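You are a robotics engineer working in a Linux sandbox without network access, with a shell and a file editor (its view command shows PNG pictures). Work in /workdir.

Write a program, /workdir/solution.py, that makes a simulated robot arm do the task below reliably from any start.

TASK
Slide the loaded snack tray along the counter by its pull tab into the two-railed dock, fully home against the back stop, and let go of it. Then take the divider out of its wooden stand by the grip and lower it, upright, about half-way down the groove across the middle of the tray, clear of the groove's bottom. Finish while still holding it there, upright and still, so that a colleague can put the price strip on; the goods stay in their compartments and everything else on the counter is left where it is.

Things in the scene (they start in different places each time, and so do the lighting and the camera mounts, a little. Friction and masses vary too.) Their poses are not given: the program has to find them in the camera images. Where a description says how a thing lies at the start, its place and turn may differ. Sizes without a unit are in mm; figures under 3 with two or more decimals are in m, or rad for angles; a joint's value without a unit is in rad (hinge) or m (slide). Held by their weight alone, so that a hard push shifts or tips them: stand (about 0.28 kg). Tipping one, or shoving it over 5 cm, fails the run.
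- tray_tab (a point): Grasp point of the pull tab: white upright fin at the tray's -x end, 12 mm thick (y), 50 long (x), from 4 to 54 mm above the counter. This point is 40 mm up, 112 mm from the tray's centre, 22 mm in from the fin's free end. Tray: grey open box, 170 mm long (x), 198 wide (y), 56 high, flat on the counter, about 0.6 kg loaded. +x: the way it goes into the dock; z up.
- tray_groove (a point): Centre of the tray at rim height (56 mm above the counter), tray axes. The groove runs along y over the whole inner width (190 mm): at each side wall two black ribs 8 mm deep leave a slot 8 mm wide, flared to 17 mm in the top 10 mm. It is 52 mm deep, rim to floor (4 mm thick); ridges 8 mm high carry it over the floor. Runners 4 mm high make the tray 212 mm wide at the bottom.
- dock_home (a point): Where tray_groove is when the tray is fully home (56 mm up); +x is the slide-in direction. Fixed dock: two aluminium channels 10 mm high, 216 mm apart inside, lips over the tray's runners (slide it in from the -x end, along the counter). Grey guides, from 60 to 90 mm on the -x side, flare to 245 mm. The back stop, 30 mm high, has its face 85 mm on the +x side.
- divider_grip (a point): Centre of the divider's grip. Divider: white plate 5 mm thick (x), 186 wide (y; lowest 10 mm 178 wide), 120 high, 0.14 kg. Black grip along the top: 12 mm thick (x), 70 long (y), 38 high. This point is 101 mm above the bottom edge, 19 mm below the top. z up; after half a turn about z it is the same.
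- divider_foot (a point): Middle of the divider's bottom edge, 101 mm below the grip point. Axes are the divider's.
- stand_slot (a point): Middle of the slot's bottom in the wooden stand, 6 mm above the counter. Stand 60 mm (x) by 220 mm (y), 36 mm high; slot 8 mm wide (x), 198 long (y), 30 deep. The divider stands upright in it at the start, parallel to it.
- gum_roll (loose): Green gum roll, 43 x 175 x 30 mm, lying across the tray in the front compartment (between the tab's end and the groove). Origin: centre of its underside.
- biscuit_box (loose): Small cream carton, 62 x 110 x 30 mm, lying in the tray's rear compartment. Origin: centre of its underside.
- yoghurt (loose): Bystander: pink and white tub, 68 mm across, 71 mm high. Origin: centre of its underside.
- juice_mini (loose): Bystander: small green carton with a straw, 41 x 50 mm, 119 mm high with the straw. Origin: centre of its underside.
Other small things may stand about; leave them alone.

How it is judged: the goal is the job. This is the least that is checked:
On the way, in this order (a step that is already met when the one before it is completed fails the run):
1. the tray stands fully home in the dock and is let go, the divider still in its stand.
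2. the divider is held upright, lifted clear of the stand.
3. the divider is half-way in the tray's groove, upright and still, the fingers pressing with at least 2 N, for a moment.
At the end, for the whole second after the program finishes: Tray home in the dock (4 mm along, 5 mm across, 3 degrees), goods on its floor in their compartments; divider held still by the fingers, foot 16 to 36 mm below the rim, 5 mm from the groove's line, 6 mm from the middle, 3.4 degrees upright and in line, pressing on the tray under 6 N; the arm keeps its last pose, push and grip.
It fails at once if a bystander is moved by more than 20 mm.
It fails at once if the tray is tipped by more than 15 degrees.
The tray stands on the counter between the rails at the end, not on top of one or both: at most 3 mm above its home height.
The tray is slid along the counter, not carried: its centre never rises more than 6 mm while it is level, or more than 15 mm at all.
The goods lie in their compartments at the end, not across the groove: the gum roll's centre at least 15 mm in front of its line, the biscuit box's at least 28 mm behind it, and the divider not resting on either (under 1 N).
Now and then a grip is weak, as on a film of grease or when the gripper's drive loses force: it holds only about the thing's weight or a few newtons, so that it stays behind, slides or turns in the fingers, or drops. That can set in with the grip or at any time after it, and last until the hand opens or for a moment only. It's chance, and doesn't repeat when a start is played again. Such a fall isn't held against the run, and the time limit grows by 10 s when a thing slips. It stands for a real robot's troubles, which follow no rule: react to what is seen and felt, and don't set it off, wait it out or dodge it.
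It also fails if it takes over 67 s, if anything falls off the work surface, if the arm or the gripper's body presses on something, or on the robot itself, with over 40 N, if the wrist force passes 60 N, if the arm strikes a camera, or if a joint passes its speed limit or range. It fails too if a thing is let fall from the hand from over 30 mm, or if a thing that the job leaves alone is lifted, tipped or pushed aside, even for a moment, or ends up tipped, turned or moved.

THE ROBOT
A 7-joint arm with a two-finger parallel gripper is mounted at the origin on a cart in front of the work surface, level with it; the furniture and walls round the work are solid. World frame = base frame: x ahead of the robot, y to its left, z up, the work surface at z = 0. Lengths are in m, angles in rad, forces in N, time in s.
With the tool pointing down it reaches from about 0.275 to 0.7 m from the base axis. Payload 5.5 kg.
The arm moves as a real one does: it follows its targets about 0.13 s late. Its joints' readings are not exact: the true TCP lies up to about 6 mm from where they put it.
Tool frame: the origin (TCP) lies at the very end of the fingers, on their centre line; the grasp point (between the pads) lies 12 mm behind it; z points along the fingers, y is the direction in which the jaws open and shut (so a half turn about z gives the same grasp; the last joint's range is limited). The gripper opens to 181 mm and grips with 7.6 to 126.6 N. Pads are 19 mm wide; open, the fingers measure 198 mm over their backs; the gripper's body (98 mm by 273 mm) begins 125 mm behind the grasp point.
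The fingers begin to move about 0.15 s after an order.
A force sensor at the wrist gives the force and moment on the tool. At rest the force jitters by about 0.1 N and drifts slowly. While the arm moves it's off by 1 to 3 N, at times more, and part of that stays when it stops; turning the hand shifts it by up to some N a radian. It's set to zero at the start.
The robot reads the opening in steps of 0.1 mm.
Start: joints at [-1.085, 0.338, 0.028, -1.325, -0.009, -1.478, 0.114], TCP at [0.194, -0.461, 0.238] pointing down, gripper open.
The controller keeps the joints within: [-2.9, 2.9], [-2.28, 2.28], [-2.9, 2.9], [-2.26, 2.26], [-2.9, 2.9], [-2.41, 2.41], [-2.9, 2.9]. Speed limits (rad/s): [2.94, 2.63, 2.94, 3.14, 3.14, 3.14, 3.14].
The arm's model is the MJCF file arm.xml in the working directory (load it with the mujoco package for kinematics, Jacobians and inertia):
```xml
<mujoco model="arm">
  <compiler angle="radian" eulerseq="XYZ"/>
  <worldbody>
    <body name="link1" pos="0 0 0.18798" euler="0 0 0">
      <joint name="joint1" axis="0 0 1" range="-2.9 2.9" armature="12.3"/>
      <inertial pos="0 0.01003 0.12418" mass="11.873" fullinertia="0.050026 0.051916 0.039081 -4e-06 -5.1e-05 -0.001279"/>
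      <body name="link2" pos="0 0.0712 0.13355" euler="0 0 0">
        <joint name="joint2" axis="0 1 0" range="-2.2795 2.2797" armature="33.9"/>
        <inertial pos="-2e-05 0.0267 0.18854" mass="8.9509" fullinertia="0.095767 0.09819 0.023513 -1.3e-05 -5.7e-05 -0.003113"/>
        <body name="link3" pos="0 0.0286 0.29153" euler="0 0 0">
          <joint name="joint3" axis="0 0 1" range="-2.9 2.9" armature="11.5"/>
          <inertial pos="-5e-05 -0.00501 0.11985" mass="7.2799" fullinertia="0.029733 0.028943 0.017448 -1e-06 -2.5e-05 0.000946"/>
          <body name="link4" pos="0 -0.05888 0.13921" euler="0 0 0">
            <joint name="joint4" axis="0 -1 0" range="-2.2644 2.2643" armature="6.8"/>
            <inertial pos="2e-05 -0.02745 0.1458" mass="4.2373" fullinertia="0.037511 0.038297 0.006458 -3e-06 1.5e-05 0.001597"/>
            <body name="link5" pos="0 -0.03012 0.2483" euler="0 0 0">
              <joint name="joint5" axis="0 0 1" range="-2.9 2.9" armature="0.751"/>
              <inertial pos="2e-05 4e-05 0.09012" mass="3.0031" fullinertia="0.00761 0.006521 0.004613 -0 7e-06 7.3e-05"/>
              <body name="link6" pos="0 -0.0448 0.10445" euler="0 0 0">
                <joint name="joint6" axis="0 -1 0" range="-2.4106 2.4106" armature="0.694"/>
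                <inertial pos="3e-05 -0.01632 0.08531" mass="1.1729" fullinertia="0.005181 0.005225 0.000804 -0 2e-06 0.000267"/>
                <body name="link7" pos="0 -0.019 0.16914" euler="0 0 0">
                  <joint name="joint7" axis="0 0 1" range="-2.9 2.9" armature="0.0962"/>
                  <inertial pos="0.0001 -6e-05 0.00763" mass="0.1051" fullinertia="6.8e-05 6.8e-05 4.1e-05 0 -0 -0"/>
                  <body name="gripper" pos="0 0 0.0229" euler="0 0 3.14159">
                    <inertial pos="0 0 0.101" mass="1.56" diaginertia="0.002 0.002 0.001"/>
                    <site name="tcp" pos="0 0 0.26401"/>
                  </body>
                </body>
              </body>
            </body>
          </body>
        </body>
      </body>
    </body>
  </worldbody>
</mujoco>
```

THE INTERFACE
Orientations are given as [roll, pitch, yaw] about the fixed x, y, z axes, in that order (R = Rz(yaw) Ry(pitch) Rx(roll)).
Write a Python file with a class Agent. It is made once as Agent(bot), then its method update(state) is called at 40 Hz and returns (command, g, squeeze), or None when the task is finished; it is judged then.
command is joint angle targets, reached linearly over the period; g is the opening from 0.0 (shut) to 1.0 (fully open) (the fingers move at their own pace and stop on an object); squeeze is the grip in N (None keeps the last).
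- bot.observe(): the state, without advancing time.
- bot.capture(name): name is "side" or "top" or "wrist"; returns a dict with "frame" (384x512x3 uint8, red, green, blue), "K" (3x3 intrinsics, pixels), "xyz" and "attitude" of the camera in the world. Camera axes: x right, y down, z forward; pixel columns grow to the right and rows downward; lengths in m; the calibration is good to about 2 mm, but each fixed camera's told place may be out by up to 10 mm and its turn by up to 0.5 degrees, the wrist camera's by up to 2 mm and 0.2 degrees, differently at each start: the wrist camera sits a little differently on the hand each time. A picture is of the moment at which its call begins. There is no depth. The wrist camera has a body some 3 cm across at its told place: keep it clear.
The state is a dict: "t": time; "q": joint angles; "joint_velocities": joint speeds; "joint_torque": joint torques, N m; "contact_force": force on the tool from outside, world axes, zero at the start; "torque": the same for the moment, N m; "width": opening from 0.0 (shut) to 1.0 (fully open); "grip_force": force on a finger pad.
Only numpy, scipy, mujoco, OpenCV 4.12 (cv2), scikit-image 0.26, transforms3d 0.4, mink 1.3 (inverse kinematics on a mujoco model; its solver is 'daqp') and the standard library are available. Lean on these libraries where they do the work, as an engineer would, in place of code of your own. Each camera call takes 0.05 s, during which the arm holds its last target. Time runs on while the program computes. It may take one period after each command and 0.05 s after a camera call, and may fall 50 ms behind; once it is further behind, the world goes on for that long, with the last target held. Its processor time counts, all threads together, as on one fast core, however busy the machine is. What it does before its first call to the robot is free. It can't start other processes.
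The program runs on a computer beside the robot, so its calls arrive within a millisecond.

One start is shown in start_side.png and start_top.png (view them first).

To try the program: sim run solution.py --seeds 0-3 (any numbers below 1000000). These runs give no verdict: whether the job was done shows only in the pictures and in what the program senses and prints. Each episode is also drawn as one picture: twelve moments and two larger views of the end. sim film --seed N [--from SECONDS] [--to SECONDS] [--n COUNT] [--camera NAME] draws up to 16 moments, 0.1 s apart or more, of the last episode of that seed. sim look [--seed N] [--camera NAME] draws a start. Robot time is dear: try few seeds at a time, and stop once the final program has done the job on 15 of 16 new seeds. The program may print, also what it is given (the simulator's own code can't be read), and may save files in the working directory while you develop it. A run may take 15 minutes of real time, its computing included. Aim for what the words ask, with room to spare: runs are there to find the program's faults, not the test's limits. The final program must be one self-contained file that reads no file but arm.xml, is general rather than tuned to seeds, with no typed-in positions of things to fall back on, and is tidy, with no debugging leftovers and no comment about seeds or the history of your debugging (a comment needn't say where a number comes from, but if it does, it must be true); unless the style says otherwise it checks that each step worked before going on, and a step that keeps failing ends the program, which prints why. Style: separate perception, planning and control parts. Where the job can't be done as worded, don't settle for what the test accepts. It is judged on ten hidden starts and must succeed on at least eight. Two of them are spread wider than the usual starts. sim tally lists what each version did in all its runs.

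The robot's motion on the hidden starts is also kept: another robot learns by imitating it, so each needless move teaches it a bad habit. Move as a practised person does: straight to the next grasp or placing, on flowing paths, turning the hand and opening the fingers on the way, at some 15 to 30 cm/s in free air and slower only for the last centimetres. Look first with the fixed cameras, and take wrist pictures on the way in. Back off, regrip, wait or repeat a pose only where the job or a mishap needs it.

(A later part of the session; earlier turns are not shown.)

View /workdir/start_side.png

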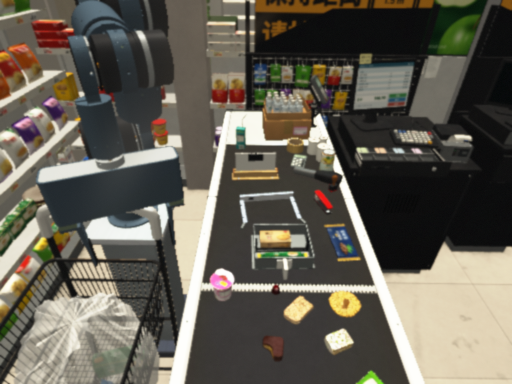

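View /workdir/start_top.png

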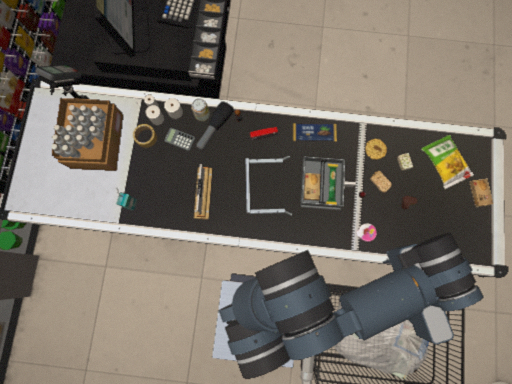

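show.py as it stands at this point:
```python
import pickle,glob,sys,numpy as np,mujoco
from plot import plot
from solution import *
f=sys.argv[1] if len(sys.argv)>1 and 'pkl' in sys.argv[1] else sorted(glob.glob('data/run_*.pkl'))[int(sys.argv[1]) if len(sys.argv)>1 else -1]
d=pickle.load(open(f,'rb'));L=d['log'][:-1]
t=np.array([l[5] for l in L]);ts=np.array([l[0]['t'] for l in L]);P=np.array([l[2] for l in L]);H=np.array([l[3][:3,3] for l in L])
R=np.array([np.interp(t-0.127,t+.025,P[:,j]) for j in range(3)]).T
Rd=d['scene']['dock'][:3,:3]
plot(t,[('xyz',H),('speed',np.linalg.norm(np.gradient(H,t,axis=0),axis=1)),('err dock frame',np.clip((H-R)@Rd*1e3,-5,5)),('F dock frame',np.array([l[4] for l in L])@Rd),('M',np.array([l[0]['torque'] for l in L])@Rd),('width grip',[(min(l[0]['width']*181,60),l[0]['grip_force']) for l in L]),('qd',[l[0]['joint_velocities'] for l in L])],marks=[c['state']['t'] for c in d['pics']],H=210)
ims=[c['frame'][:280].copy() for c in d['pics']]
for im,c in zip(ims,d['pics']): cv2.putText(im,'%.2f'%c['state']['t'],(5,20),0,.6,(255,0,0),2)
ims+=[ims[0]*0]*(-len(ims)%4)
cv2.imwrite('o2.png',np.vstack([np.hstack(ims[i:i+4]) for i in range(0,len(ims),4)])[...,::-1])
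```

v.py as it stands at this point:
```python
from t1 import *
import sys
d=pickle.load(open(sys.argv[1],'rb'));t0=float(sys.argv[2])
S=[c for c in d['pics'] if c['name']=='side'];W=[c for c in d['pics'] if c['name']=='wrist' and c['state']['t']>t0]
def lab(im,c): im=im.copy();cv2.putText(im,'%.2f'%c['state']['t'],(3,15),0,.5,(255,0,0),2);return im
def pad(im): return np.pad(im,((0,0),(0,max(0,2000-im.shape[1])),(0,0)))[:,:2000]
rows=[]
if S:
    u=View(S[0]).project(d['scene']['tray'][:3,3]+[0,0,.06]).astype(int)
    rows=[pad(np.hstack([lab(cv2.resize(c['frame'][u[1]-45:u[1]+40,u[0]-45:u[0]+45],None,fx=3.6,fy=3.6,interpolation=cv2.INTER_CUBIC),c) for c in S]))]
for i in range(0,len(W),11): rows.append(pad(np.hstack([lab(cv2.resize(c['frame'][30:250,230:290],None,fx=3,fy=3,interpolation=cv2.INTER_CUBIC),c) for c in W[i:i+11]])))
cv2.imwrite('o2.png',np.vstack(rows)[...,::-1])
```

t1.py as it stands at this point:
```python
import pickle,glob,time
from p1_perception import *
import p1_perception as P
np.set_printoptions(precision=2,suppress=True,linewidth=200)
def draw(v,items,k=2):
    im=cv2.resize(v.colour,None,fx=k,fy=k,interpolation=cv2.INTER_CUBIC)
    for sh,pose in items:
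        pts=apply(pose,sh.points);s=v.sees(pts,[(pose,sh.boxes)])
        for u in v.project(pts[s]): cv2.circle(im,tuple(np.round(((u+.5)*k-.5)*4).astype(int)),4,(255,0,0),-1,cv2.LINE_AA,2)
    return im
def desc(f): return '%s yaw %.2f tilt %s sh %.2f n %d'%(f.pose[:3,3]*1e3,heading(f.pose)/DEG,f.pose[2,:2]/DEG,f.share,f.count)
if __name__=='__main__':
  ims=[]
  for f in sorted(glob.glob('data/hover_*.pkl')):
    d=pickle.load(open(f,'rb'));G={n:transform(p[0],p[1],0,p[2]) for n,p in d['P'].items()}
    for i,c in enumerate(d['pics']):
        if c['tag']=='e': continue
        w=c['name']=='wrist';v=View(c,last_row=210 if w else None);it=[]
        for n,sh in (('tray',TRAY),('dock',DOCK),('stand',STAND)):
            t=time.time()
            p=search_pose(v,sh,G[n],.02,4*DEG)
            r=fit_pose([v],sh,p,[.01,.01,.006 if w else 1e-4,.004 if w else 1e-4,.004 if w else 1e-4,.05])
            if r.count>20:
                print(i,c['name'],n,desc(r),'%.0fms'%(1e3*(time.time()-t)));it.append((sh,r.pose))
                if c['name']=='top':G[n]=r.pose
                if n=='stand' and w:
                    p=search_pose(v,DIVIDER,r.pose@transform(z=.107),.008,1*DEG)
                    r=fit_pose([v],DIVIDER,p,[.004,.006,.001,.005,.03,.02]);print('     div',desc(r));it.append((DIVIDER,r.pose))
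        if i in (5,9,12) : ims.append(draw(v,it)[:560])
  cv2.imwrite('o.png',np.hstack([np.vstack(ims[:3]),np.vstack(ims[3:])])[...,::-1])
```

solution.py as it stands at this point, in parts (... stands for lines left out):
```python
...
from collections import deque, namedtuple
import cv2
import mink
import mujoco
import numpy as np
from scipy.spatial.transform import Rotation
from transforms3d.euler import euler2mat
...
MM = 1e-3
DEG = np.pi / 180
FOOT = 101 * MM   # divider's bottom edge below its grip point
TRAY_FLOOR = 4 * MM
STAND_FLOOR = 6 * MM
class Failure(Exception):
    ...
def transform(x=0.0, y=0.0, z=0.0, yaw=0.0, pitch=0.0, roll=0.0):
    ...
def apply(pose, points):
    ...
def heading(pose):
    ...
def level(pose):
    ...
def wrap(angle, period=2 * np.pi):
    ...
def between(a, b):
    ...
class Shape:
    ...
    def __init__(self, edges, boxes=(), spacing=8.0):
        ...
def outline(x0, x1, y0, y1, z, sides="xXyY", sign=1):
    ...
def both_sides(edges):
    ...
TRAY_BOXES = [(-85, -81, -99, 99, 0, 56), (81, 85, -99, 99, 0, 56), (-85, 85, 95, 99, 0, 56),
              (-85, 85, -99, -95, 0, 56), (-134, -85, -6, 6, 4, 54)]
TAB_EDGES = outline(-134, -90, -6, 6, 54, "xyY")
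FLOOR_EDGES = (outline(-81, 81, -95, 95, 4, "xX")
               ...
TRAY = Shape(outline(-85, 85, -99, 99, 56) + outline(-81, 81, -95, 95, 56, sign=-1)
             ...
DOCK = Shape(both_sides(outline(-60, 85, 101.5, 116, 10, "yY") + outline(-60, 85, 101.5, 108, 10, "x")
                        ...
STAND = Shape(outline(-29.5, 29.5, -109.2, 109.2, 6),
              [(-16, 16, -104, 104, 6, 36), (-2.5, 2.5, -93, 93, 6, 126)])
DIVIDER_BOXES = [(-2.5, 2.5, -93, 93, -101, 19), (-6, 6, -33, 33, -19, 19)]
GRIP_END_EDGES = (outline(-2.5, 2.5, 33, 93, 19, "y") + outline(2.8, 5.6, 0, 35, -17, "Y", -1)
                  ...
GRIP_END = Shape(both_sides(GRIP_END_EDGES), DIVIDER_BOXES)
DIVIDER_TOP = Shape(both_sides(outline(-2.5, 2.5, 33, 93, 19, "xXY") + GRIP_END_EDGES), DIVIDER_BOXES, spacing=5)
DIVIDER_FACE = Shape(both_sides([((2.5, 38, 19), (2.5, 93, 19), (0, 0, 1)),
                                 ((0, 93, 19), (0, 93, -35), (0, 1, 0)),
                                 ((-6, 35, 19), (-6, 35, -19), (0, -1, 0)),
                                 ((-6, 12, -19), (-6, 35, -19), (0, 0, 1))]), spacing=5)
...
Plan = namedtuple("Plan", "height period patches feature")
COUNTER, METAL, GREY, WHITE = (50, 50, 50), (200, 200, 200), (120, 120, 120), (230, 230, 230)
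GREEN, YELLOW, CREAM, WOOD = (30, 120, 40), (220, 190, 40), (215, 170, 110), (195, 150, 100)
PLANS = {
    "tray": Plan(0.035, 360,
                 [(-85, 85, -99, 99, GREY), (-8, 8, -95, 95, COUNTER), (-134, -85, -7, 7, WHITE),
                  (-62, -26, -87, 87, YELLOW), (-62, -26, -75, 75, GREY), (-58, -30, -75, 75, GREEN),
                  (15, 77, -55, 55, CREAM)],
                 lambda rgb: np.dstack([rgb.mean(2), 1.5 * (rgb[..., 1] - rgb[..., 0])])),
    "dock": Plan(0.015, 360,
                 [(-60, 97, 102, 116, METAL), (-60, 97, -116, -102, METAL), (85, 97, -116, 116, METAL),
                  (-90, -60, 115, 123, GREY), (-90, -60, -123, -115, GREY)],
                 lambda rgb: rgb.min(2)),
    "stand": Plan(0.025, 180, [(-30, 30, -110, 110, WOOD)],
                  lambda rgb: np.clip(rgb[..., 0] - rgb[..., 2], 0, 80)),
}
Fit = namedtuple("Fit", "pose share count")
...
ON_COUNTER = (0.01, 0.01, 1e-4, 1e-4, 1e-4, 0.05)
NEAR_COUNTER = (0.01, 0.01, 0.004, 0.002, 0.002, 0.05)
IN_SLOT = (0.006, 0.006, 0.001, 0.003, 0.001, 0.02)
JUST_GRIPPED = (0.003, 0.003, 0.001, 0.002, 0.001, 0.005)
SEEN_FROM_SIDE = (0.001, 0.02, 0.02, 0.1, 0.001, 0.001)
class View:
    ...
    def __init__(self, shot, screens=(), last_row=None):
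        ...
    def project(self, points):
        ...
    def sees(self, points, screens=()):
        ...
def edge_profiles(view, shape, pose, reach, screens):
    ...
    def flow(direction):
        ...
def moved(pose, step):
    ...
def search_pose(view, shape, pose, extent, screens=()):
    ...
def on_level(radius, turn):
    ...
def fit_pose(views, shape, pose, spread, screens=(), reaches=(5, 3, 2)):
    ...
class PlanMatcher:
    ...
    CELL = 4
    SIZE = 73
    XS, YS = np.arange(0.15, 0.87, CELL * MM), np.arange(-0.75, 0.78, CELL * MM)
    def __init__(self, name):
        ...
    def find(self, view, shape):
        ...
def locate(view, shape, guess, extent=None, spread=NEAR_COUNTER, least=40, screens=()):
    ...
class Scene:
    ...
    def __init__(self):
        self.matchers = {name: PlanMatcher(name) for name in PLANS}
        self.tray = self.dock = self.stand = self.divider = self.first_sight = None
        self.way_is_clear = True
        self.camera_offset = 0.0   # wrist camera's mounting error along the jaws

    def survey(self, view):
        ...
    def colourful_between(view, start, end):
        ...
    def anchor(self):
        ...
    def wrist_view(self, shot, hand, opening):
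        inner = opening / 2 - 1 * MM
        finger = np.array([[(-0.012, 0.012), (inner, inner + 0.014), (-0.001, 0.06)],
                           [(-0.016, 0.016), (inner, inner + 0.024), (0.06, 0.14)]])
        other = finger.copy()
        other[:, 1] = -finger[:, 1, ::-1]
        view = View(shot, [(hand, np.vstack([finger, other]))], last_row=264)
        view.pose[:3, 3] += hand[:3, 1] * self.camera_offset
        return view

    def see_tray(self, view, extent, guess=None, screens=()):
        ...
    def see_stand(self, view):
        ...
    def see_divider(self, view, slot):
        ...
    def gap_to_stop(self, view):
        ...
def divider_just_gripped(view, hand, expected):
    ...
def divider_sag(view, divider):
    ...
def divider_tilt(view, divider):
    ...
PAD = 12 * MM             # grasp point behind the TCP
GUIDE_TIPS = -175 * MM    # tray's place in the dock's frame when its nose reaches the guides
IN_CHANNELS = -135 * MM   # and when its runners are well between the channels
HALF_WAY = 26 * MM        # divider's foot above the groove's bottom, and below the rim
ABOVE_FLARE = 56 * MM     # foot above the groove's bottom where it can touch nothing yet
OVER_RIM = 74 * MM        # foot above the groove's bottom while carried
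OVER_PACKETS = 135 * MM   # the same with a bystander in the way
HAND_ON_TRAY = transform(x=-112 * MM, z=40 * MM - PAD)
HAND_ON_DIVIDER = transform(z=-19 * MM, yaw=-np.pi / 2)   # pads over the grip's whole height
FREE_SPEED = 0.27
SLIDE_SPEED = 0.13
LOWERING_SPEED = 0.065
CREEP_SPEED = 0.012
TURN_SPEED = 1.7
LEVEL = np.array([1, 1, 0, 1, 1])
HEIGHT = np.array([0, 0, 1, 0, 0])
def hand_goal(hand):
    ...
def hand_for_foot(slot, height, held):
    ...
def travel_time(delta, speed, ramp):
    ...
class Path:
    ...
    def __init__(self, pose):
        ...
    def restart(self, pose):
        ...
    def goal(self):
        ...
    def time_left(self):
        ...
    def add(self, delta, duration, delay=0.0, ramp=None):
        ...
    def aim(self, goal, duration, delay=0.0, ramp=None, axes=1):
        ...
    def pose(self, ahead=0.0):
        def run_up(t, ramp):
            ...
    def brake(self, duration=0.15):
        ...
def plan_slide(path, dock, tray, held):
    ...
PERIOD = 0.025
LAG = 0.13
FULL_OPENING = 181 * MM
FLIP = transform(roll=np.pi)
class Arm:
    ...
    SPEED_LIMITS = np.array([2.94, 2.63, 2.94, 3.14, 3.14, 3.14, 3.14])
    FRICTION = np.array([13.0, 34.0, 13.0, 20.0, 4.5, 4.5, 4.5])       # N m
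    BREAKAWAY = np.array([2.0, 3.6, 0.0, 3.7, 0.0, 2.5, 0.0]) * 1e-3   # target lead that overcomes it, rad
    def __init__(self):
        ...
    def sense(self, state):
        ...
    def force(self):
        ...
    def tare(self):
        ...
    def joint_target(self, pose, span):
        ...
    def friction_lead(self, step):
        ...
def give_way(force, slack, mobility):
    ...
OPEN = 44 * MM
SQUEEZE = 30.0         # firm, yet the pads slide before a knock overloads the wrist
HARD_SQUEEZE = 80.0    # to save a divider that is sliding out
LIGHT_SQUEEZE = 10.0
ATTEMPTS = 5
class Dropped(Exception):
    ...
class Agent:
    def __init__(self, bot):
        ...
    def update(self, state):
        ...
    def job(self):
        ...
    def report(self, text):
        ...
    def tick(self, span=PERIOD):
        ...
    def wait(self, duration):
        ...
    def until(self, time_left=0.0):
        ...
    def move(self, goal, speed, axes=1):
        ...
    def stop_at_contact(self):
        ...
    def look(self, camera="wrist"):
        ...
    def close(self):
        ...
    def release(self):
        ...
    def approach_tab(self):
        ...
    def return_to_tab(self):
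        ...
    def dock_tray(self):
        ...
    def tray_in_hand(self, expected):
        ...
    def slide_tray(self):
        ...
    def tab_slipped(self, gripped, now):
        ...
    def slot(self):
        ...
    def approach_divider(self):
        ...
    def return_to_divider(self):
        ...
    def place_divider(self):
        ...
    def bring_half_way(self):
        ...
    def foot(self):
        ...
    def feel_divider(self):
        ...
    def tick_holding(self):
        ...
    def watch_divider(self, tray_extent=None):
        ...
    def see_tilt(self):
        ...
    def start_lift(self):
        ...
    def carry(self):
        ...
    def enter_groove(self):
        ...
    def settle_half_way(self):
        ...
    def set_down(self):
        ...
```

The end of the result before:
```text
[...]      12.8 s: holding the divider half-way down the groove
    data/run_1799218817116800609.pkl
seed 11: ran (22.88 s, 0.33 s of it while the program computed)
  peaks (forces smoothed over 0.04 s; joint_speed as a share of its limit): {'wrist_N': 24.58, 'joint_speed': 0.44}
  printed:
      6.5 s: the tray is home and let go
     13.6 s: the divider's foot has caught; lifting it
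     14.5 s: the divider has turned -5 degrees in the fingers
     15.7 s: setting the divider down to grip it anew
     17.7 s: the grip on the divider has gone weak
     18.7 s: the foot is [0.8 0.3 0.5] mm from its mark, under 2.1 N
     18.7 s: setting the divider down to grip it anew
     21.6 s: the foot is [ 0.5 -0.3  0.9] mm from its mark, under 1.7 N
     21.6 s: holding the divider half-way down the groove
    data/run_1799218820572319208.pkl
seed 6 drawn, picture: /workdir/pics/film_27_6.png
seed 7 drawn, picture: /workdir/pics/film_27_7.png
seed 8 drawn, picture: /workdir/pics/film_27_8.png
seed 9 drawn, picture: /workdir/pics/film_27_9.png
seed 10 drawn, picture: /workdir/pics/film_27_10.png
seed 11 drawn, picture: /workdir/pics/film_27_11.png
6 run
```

```bash
cd /workdir; python show.py data/run_1799218820572319208.pkl; python v.py data/run_1799218802133432942.pkl 11.3; cp o2.png o3.png;  python v.py data/run_1799218820572319208.pkl 12
```

View /workdir/o3.png

View /workdir/o2.png

View /workdir/o.png

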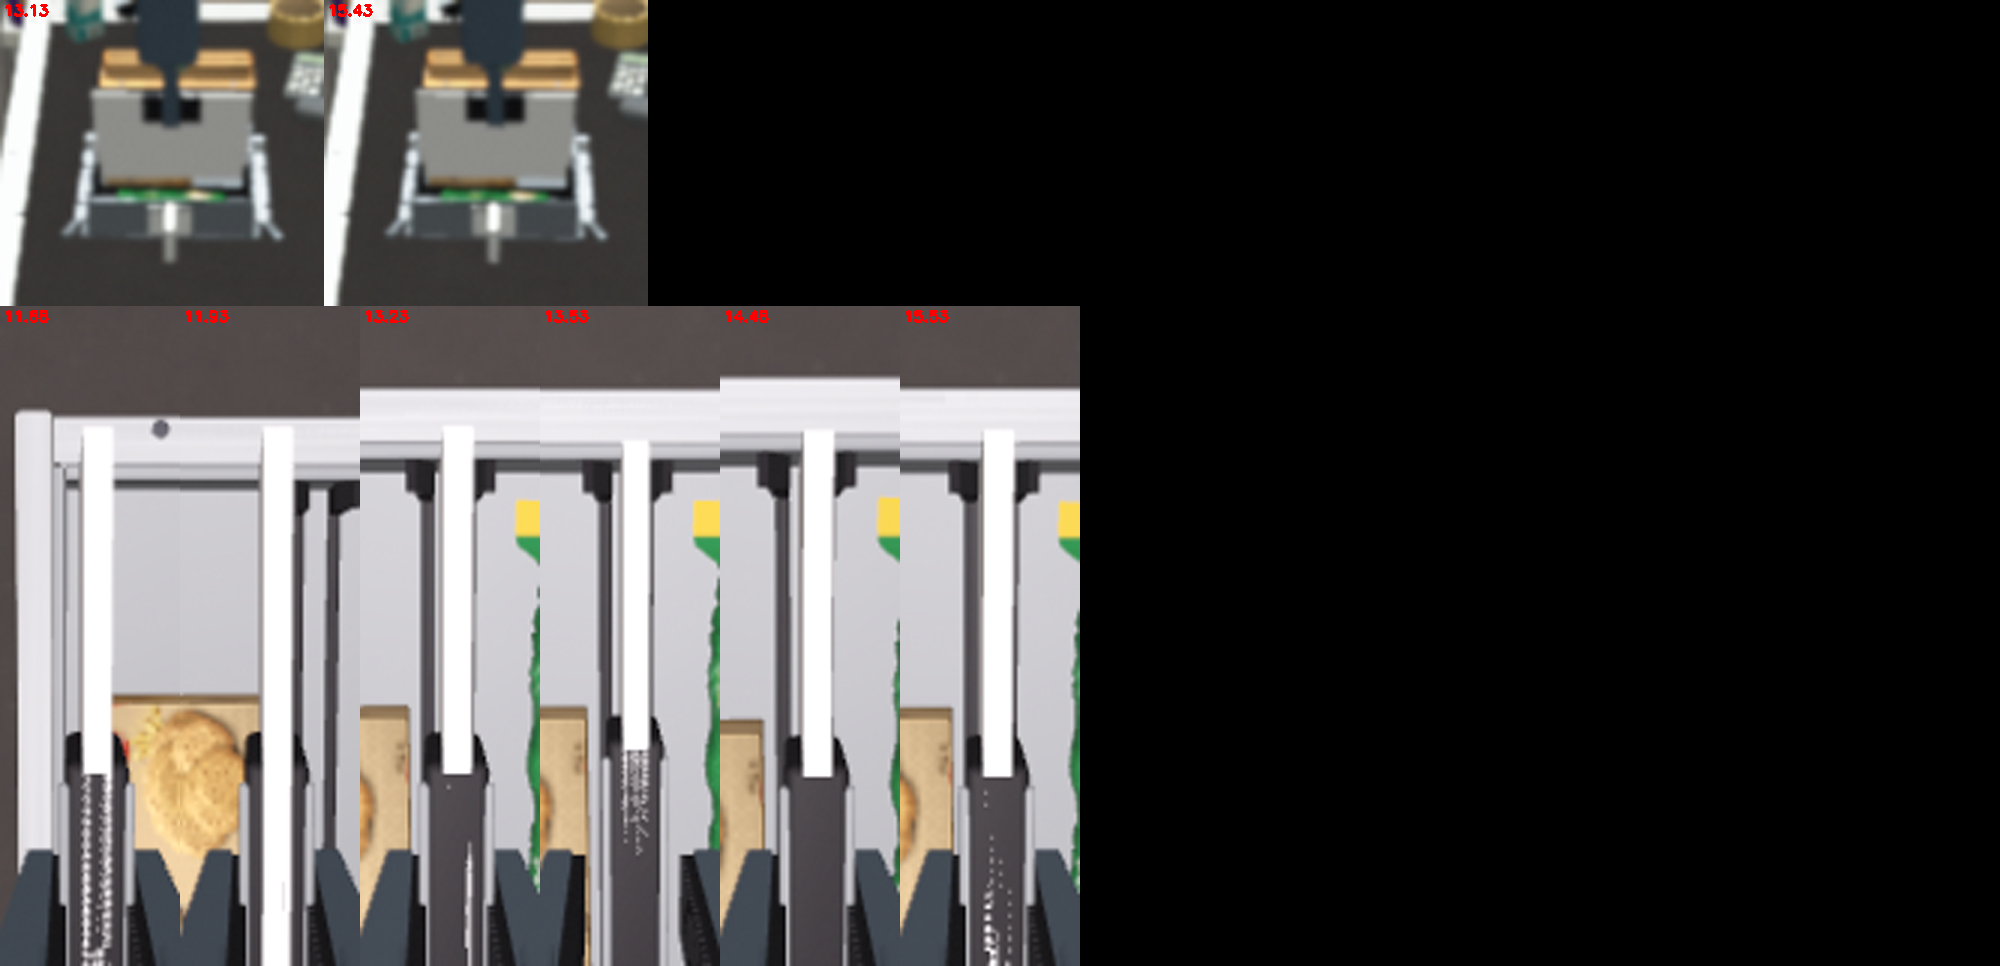

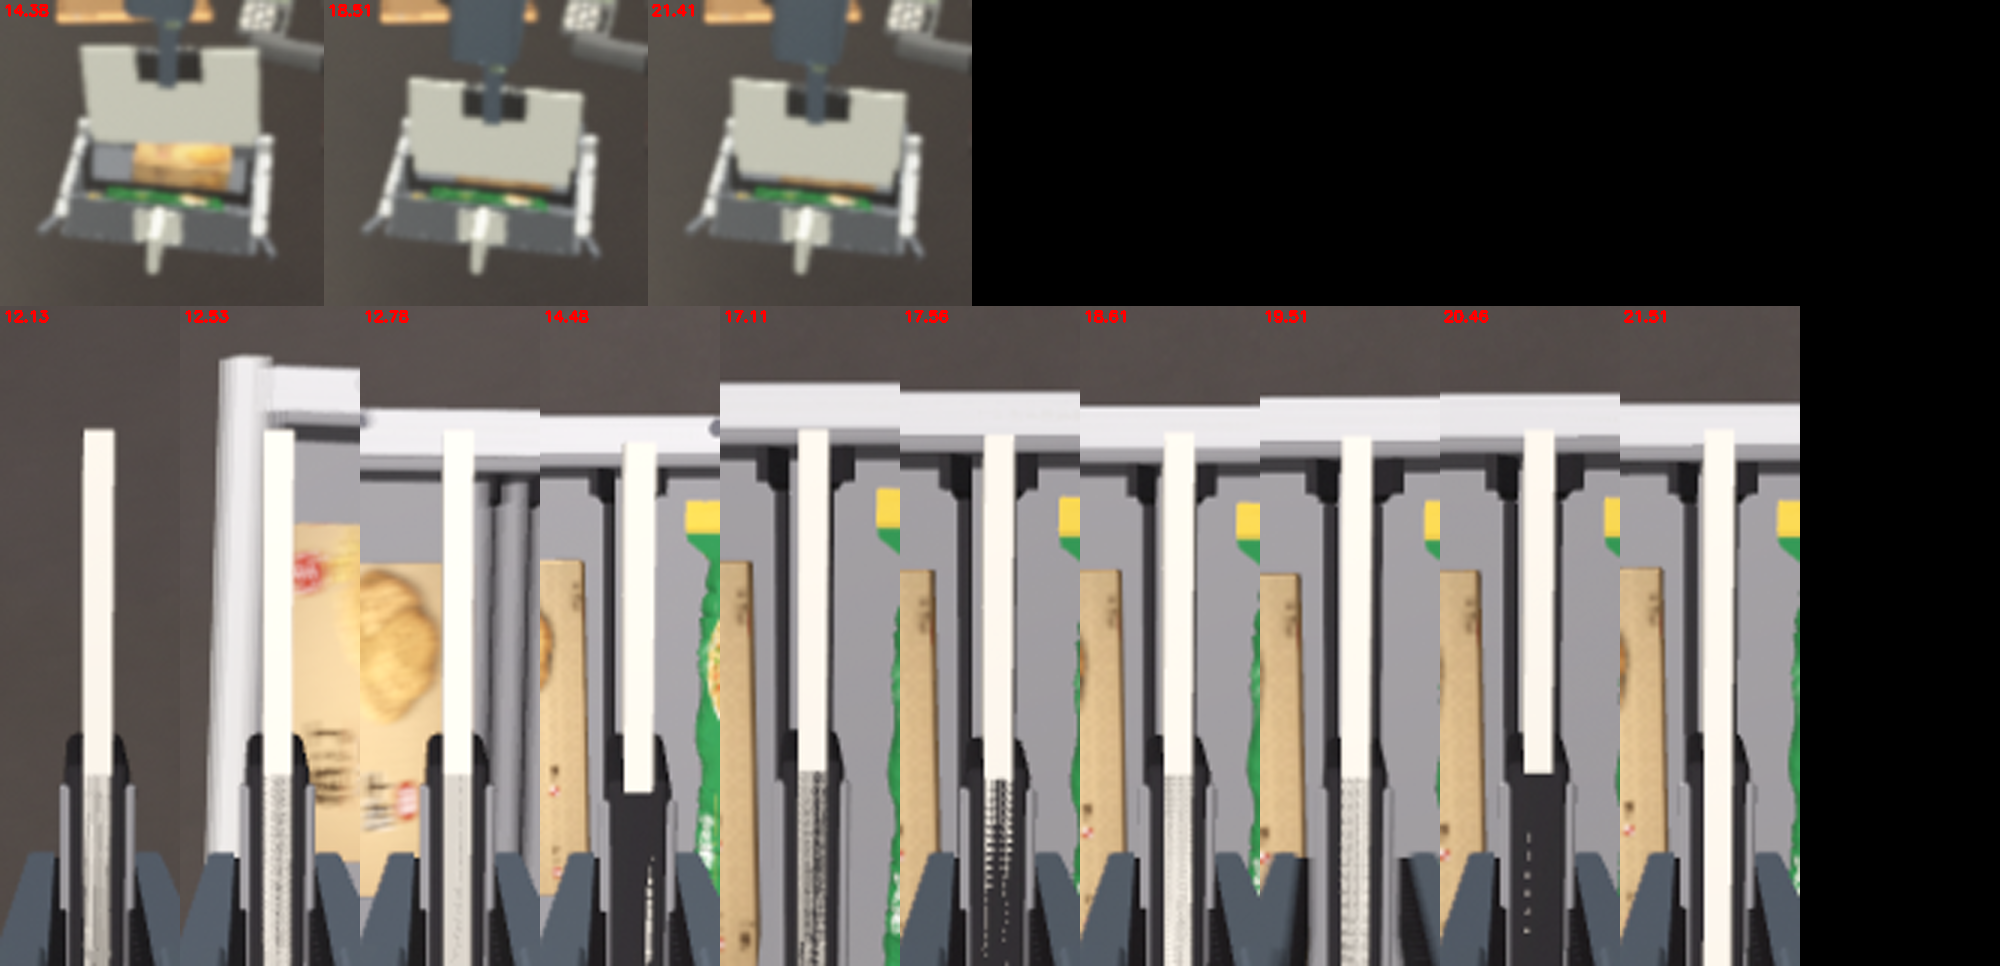

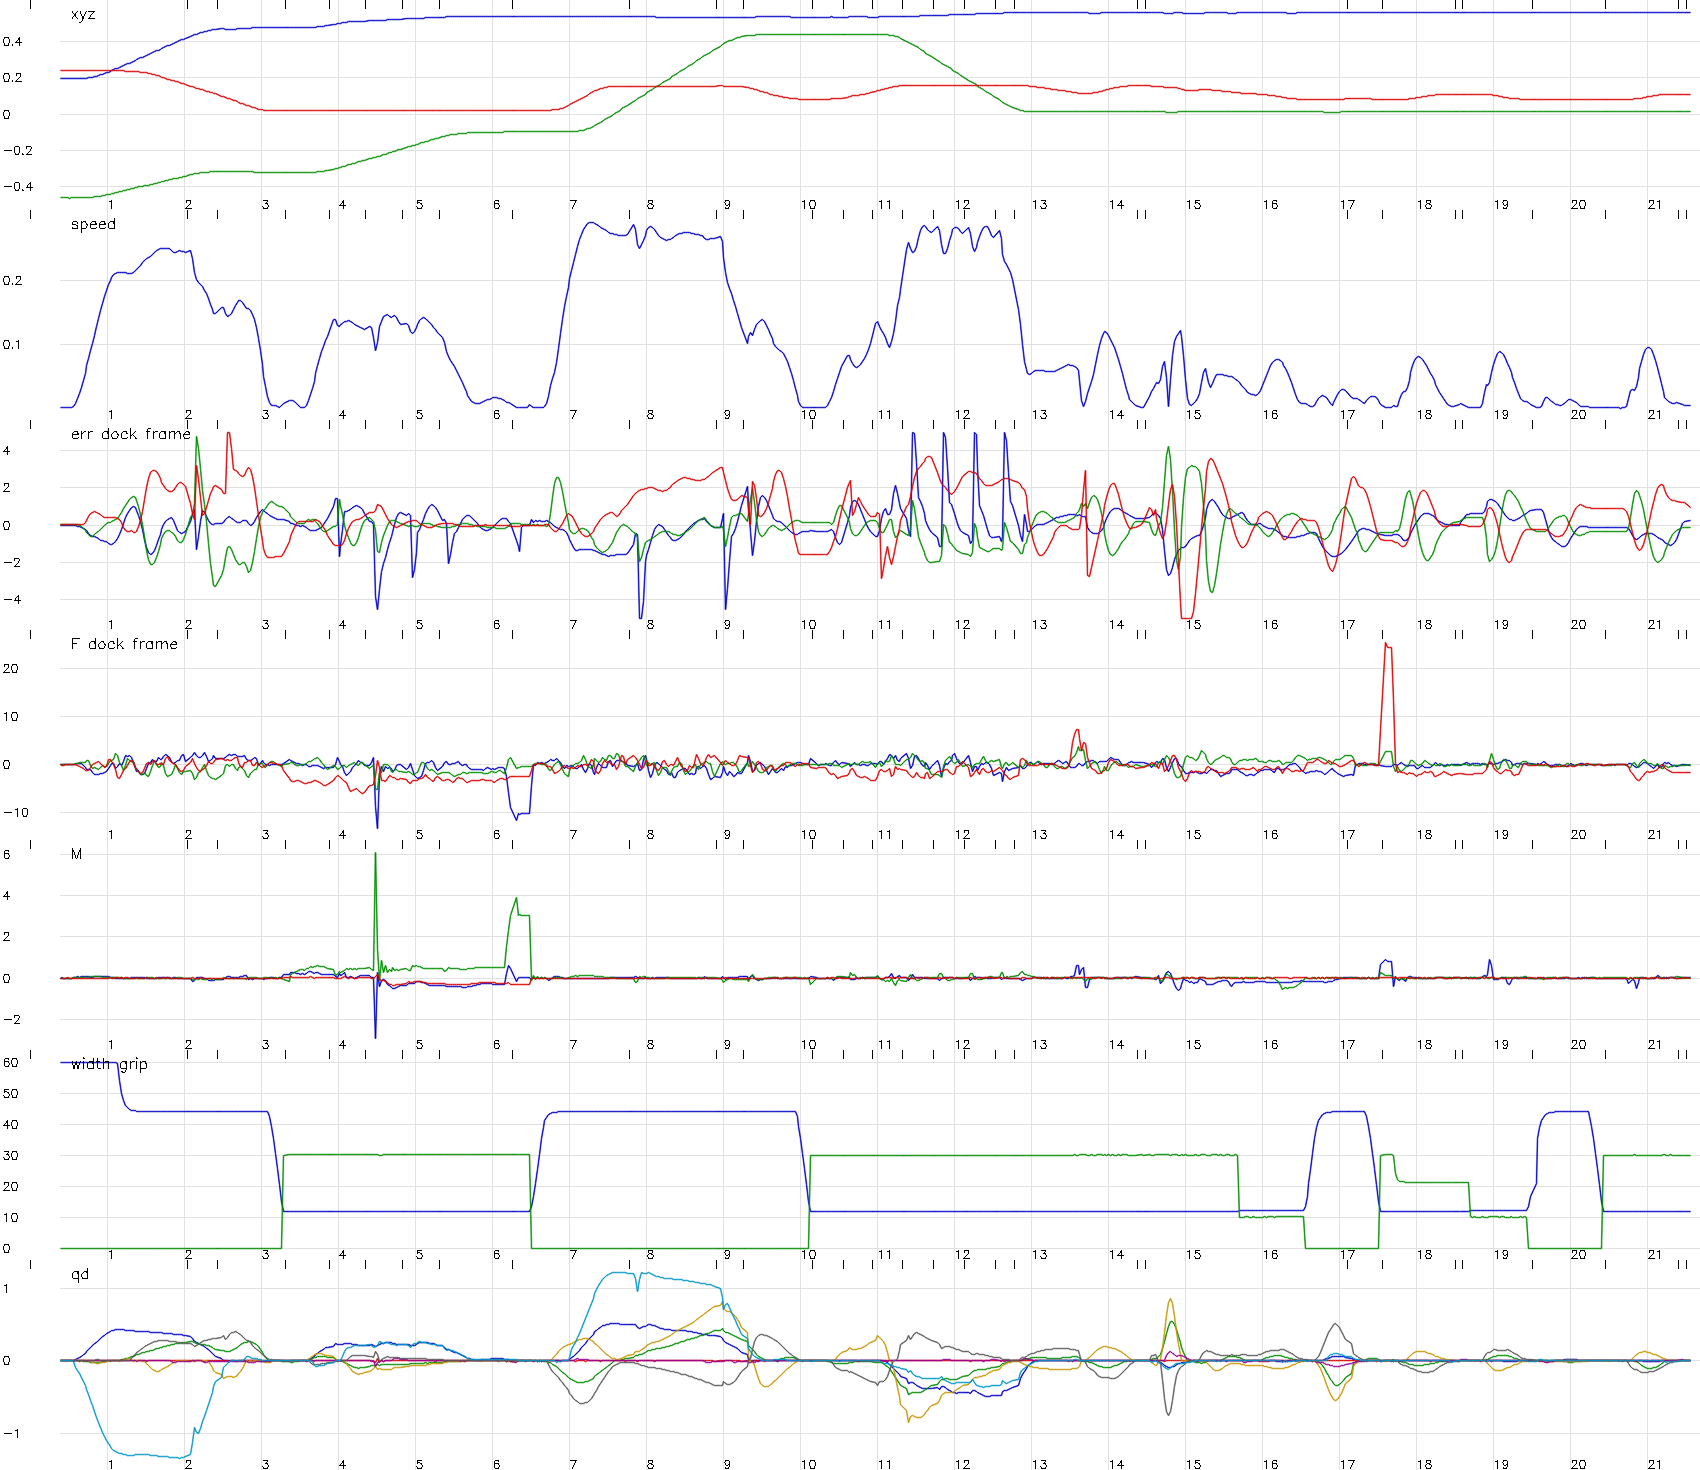

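```bash
cd /workdir; cat > t6.py <<'E'
import pickle,glob,sys
from solution import *
np.set_printoptions(precision=1,suppress=True,linewidth=200)
arm=Arm();sc=Scene()
for f in sys.argv[1:]:
    d=pickle.load(open(f,'rb'));S=d['scene'];print(f,'cam off %.1f'%(S['camera_offset']*1e3),'final tray in dock',between(S['dock'],S['tray'])[:3,3]*1e3,'%.2f'%(heading(between(S['dock'],S['tray']))/DEG))
    sc.survey(View(d['pics'][0]));first=sc.tray;ref=None;sc.camera_offset=0
    for c in d['pics'][1:]:
        arm.sense(c['state']);hand=arm.hand
        if c['name']!='wrist' or 3.6<arm.time<7: continue
        if arm.time>7: sc.camera_offset=S['camera_offset']
        v=sc.wrist_view(c,hand,arm.opening);g=first if arm.time<4 else S['tray']
        scr=[(hand@transform(z=.019,yaw=np.pi/2),DIVIDER_TOP.boxes)] if arm.time>9 and arm.opening<.02 else []
        p=search_pose(v,TRAY,g,on_level(.02,2*DEG),scr);fit=fit_pose([v],TRAY,p,NEAR_COUNTER,scr);r=between(g,fit.pose)
        J=arm.measured.get_frame_jacobian('tcp','site')@c['state']['joint_velocities']
        if fit.count>30: print('  %.2f'%arm.time,r[:3,3]*1e3,'yaw %.2f'%(heading(r)/DEG),'sh %.2f n %d'%fit[1:],'v',J[:3]*1e3,'w %.2f'%J[5],'hand',between(S['tray'],hand)[:3,3]*1e3, ('held '+str(divider_just_gripped(v,hand,transform(z=.019,yaw=np.pi/2))[:3,3]*1e3)) if scr else '')
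E
python t6.py data/run_1799218820572319208.pkl data/run_1799218802137476088.pkl data/run_1799218802168239114.pkl;  python show.py data/run_1799218820572319208.pkl
```

View /workdir/o2.png

```text
data/run_1799218820572319208.pkl cam off 1.0 final tray in dock [ 2.1 -1.3  1.9] -0.36
  2.03 [-4.1 -9.8 -5.4] yaw 0.15 sh 0.53 n 83 v [187.1  64.2 141. ] w -1.62 hand [-370.4   76.   164.8] 
  2.43 [ -3.2 -11.   -5.7] yaw -0.26 sh 0.82 n 143 v [ 19.    9.8 145.6] w -0.27 hand [-339.2   33.5  111.6] 
  3.31 [ -3.2 -11.3  -4.2] yaw -0.33 sh 0.74 n 105 v [-2.8  5.5 -9.2] w -0.00 hand [-342.3   26.2   24.8] 
  7.78 [15.2  2.5  0.7] yaw -0.75 sh 0.48 n 70 v [ 230.1 -144.    -6.1] w 0.70 hand [ 38.   29.7 157.4] 
  11.73 [14.   4.  -0.2] yaw -0.23 sh 0.49 n 32 v [ 22.9 270.    8.6] w 0.12 hand [287.9  64.  163.4] held [-0.4  0.4 19.4]
  12.13 [7.9 3.2 2.3] yaw -0.20 sh 0.47 n 56 v [ 38.9 267.8  -5.3] w 0.13 hand [182.5  40.5 162.8] held [-0.3  0.4 19.4]
  12.53 [-4.3  2.9  1.1] yaw -0.10 sh 0.57 n 85 v [ 47.8 261.8  -1.5] w 0.13 hand [ 77.1  16.8 162.2] held [-0.4  0.3 19.2]
  12.78 [-1.7  3.1  3.8] yaw 0.06 sh 0.44 n 85 v [ 42.1 185.3   2.5] w 0.09 hand [ 19.2   3.5 162.3] held [-0.3  0.4 19.1]
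  14.48 [-0.2 -0.2 -0. ] yaw -0.02 sh 0.67 n 134 v [-1.3  1.   4. ] w 0.00 hand [ -0.3   0.9 159.8] held [-0.4  0.1 19.2]
  17.11 [ 0.2 -0.3  0.4] yaw -0.08 sh 0.60 n 103 v [  7.9  -6.6 -23.4] w 0.00 hand [-1.5  0.7 88.5] 
  17.56 [ 0.2 -0.1  0.1] yaw -0.08 sh 0.65 n 115 v [-1.5  1.9  0.8] w 0.00 hand [-0.8 -0.7 86. ] held [-1.3  0.4 19. ]
  18.61 [ 0.1 -0.1  0.1] yaw -0.08 sh 0.66 n 123 v [-2.5 -6.2  0.4] w 0.01 hand [  0.2  -1.2 112.8] held [-0.6  0.4 19. ]
  19.51 [ 0.2 -0.2  0.2] yaw -0.03 sh 0.65 n 115 v [ 3.3 -0.8  0.9] w -0.00 hand [ 0.7 -1.8 87. ] 
  20.46 [ 0.2 -0.2  0.2] yaw -0.03 sh 0.70 n 125 v [-0.6  1.2  0.9] w 0.00 hand [ 0.7 -0.8 87.1] held [ 0.  0. 19.]
  21.51 [ 0. -0. -0.] yaw 0.01 sh 0.65 n 120 v [-0.6 -1.2  3.2] w 0.00 hand [  0.4  -0.3 113.3] held [ 0.  0. 19.]
data/run_1799218802137476088.pkl cam off -0.7 final tray in dock [-0.5 -0.1  1.3] -0.49
  2.50 [ 2.7  2.9 -4.2] yaw 0.05 sh 0.89 n 144 v [158.3 188.2 131.7] w -1.38 hand [-342.3   54.1  164.6] 
  2.90 [ 2.2  2.7 -4.1] yaw -0.15 sh 0.83 n 142 v [  4.3  62.7 128.4] w -0.25 hand [-321.4   -4.   107.4] 
  8.05 [-1.  -0.5 -0.2] yaw -0.12 sh 0.68 n 95 v [ 209.4 -166.4    3.6] w 0.89 hand [ 37.2  29.7 158. ] 
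  11.60 [-1.4  0.6  1.5] yaw 0.05 sh 0.69 n 41 v [ 76.  248.8  -5.9] w -0.00 hand [284.   72.2 160.6] held [-0.4 -0.2 19.2]
  12.00 [-1.   0.6  2.3] yaw 0.06 sh 0.68 n 101 v [ 65.9 251.9  -0.7] w 0.00 hand [179.3  44.9 160.9] held [-0.4 -0.2 19.3]
  12.40 [-2.  -0.1 -1. ] yaw 0.01 sh 0.57 n 101 v [ 71.1 257.6  -7.4] w 0.00 hand [ 75.2  18.8 161.3] held [-0.4 -0.4 19. ]
  12.65 [-1.1 -0.1 -0.4] yaw 0.01 sh 0.76 n 150 v [ 42.1 178.7   0.4] w -0.01 hand [ 18.7   4.3 161.1] held [-0.4 -0.2 19. ]
  13.95 [-0.  0.  0.] yaw 0.01 sh 0.67 n 124 v [ 0.   5.1 -0.3] w 0.01 hand [ -0.9  -0.9 111.4] held [-0.1 -0.3 19.3]
data/run_1799218802168239114.pkl cam off 0.9 final tray in dock [-2.1  0.4  1. ] -0.37
  2.27 [-2.2 13.2 -2.9] yaw 0.28 sh 0.84 n 151 v [112.1 171.5 130.5] w -1.63 hand [-333.    41.9  163. ] 
  2.67 [-2.  13.2 -3.2] yaw -0.02 sh 0.77 n 132 v [  0.6  -3.2 144.6] w -0.33 hand [-322.7   -6.5  108.4] 
  3.55 [-1.9 12.8 -2.8] yaw 0.22 sh 0.84 n 119 v [ 0.9  0.8 -0.1] w -0.00 hand [-324.1    2.7   27.1] 
  7.78 [ 0.5 -0.2 -0.5] yaw -0.17 sh 0.62 n 75 v [ 242.8 -111.3    4.7] w 0.73 hand [ 41.7 -12.7 158.1] 
  12.28 [0.5 1.  5.8] yaw -0.04 sh 0.70 n 58 v [-33.3 266.1  -4. ] w 0.04 hand [185.4 -21.7 161.8] held [-0.6  0.  19.2]
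  12.68 [-2.8 -0.1 -2.7] yaw -0.04 sh 0.63 n 85 v [-29.4 266.2  -2.8] w 0.04 hand [ 78.  -10.  161.4] held [-0.6 -0.  19.1]
  12.93 [-1.1 -0.2 -0.8] yaw 0.00 sh 0.73 n 141 v [-18.3 189.    9.1] w 0.02 hand [ 19.5  -4.  161. ] held [-0.6  0.1 19.1]
  14.22 [-0.   0.   0.1] yaw 0.00 sh 0.71 n 131 v [-1.4  1.1  1. ] w -0.00 hand [ -0.7  -1.2 111.1] held [-0.6  0.  19.2]
```

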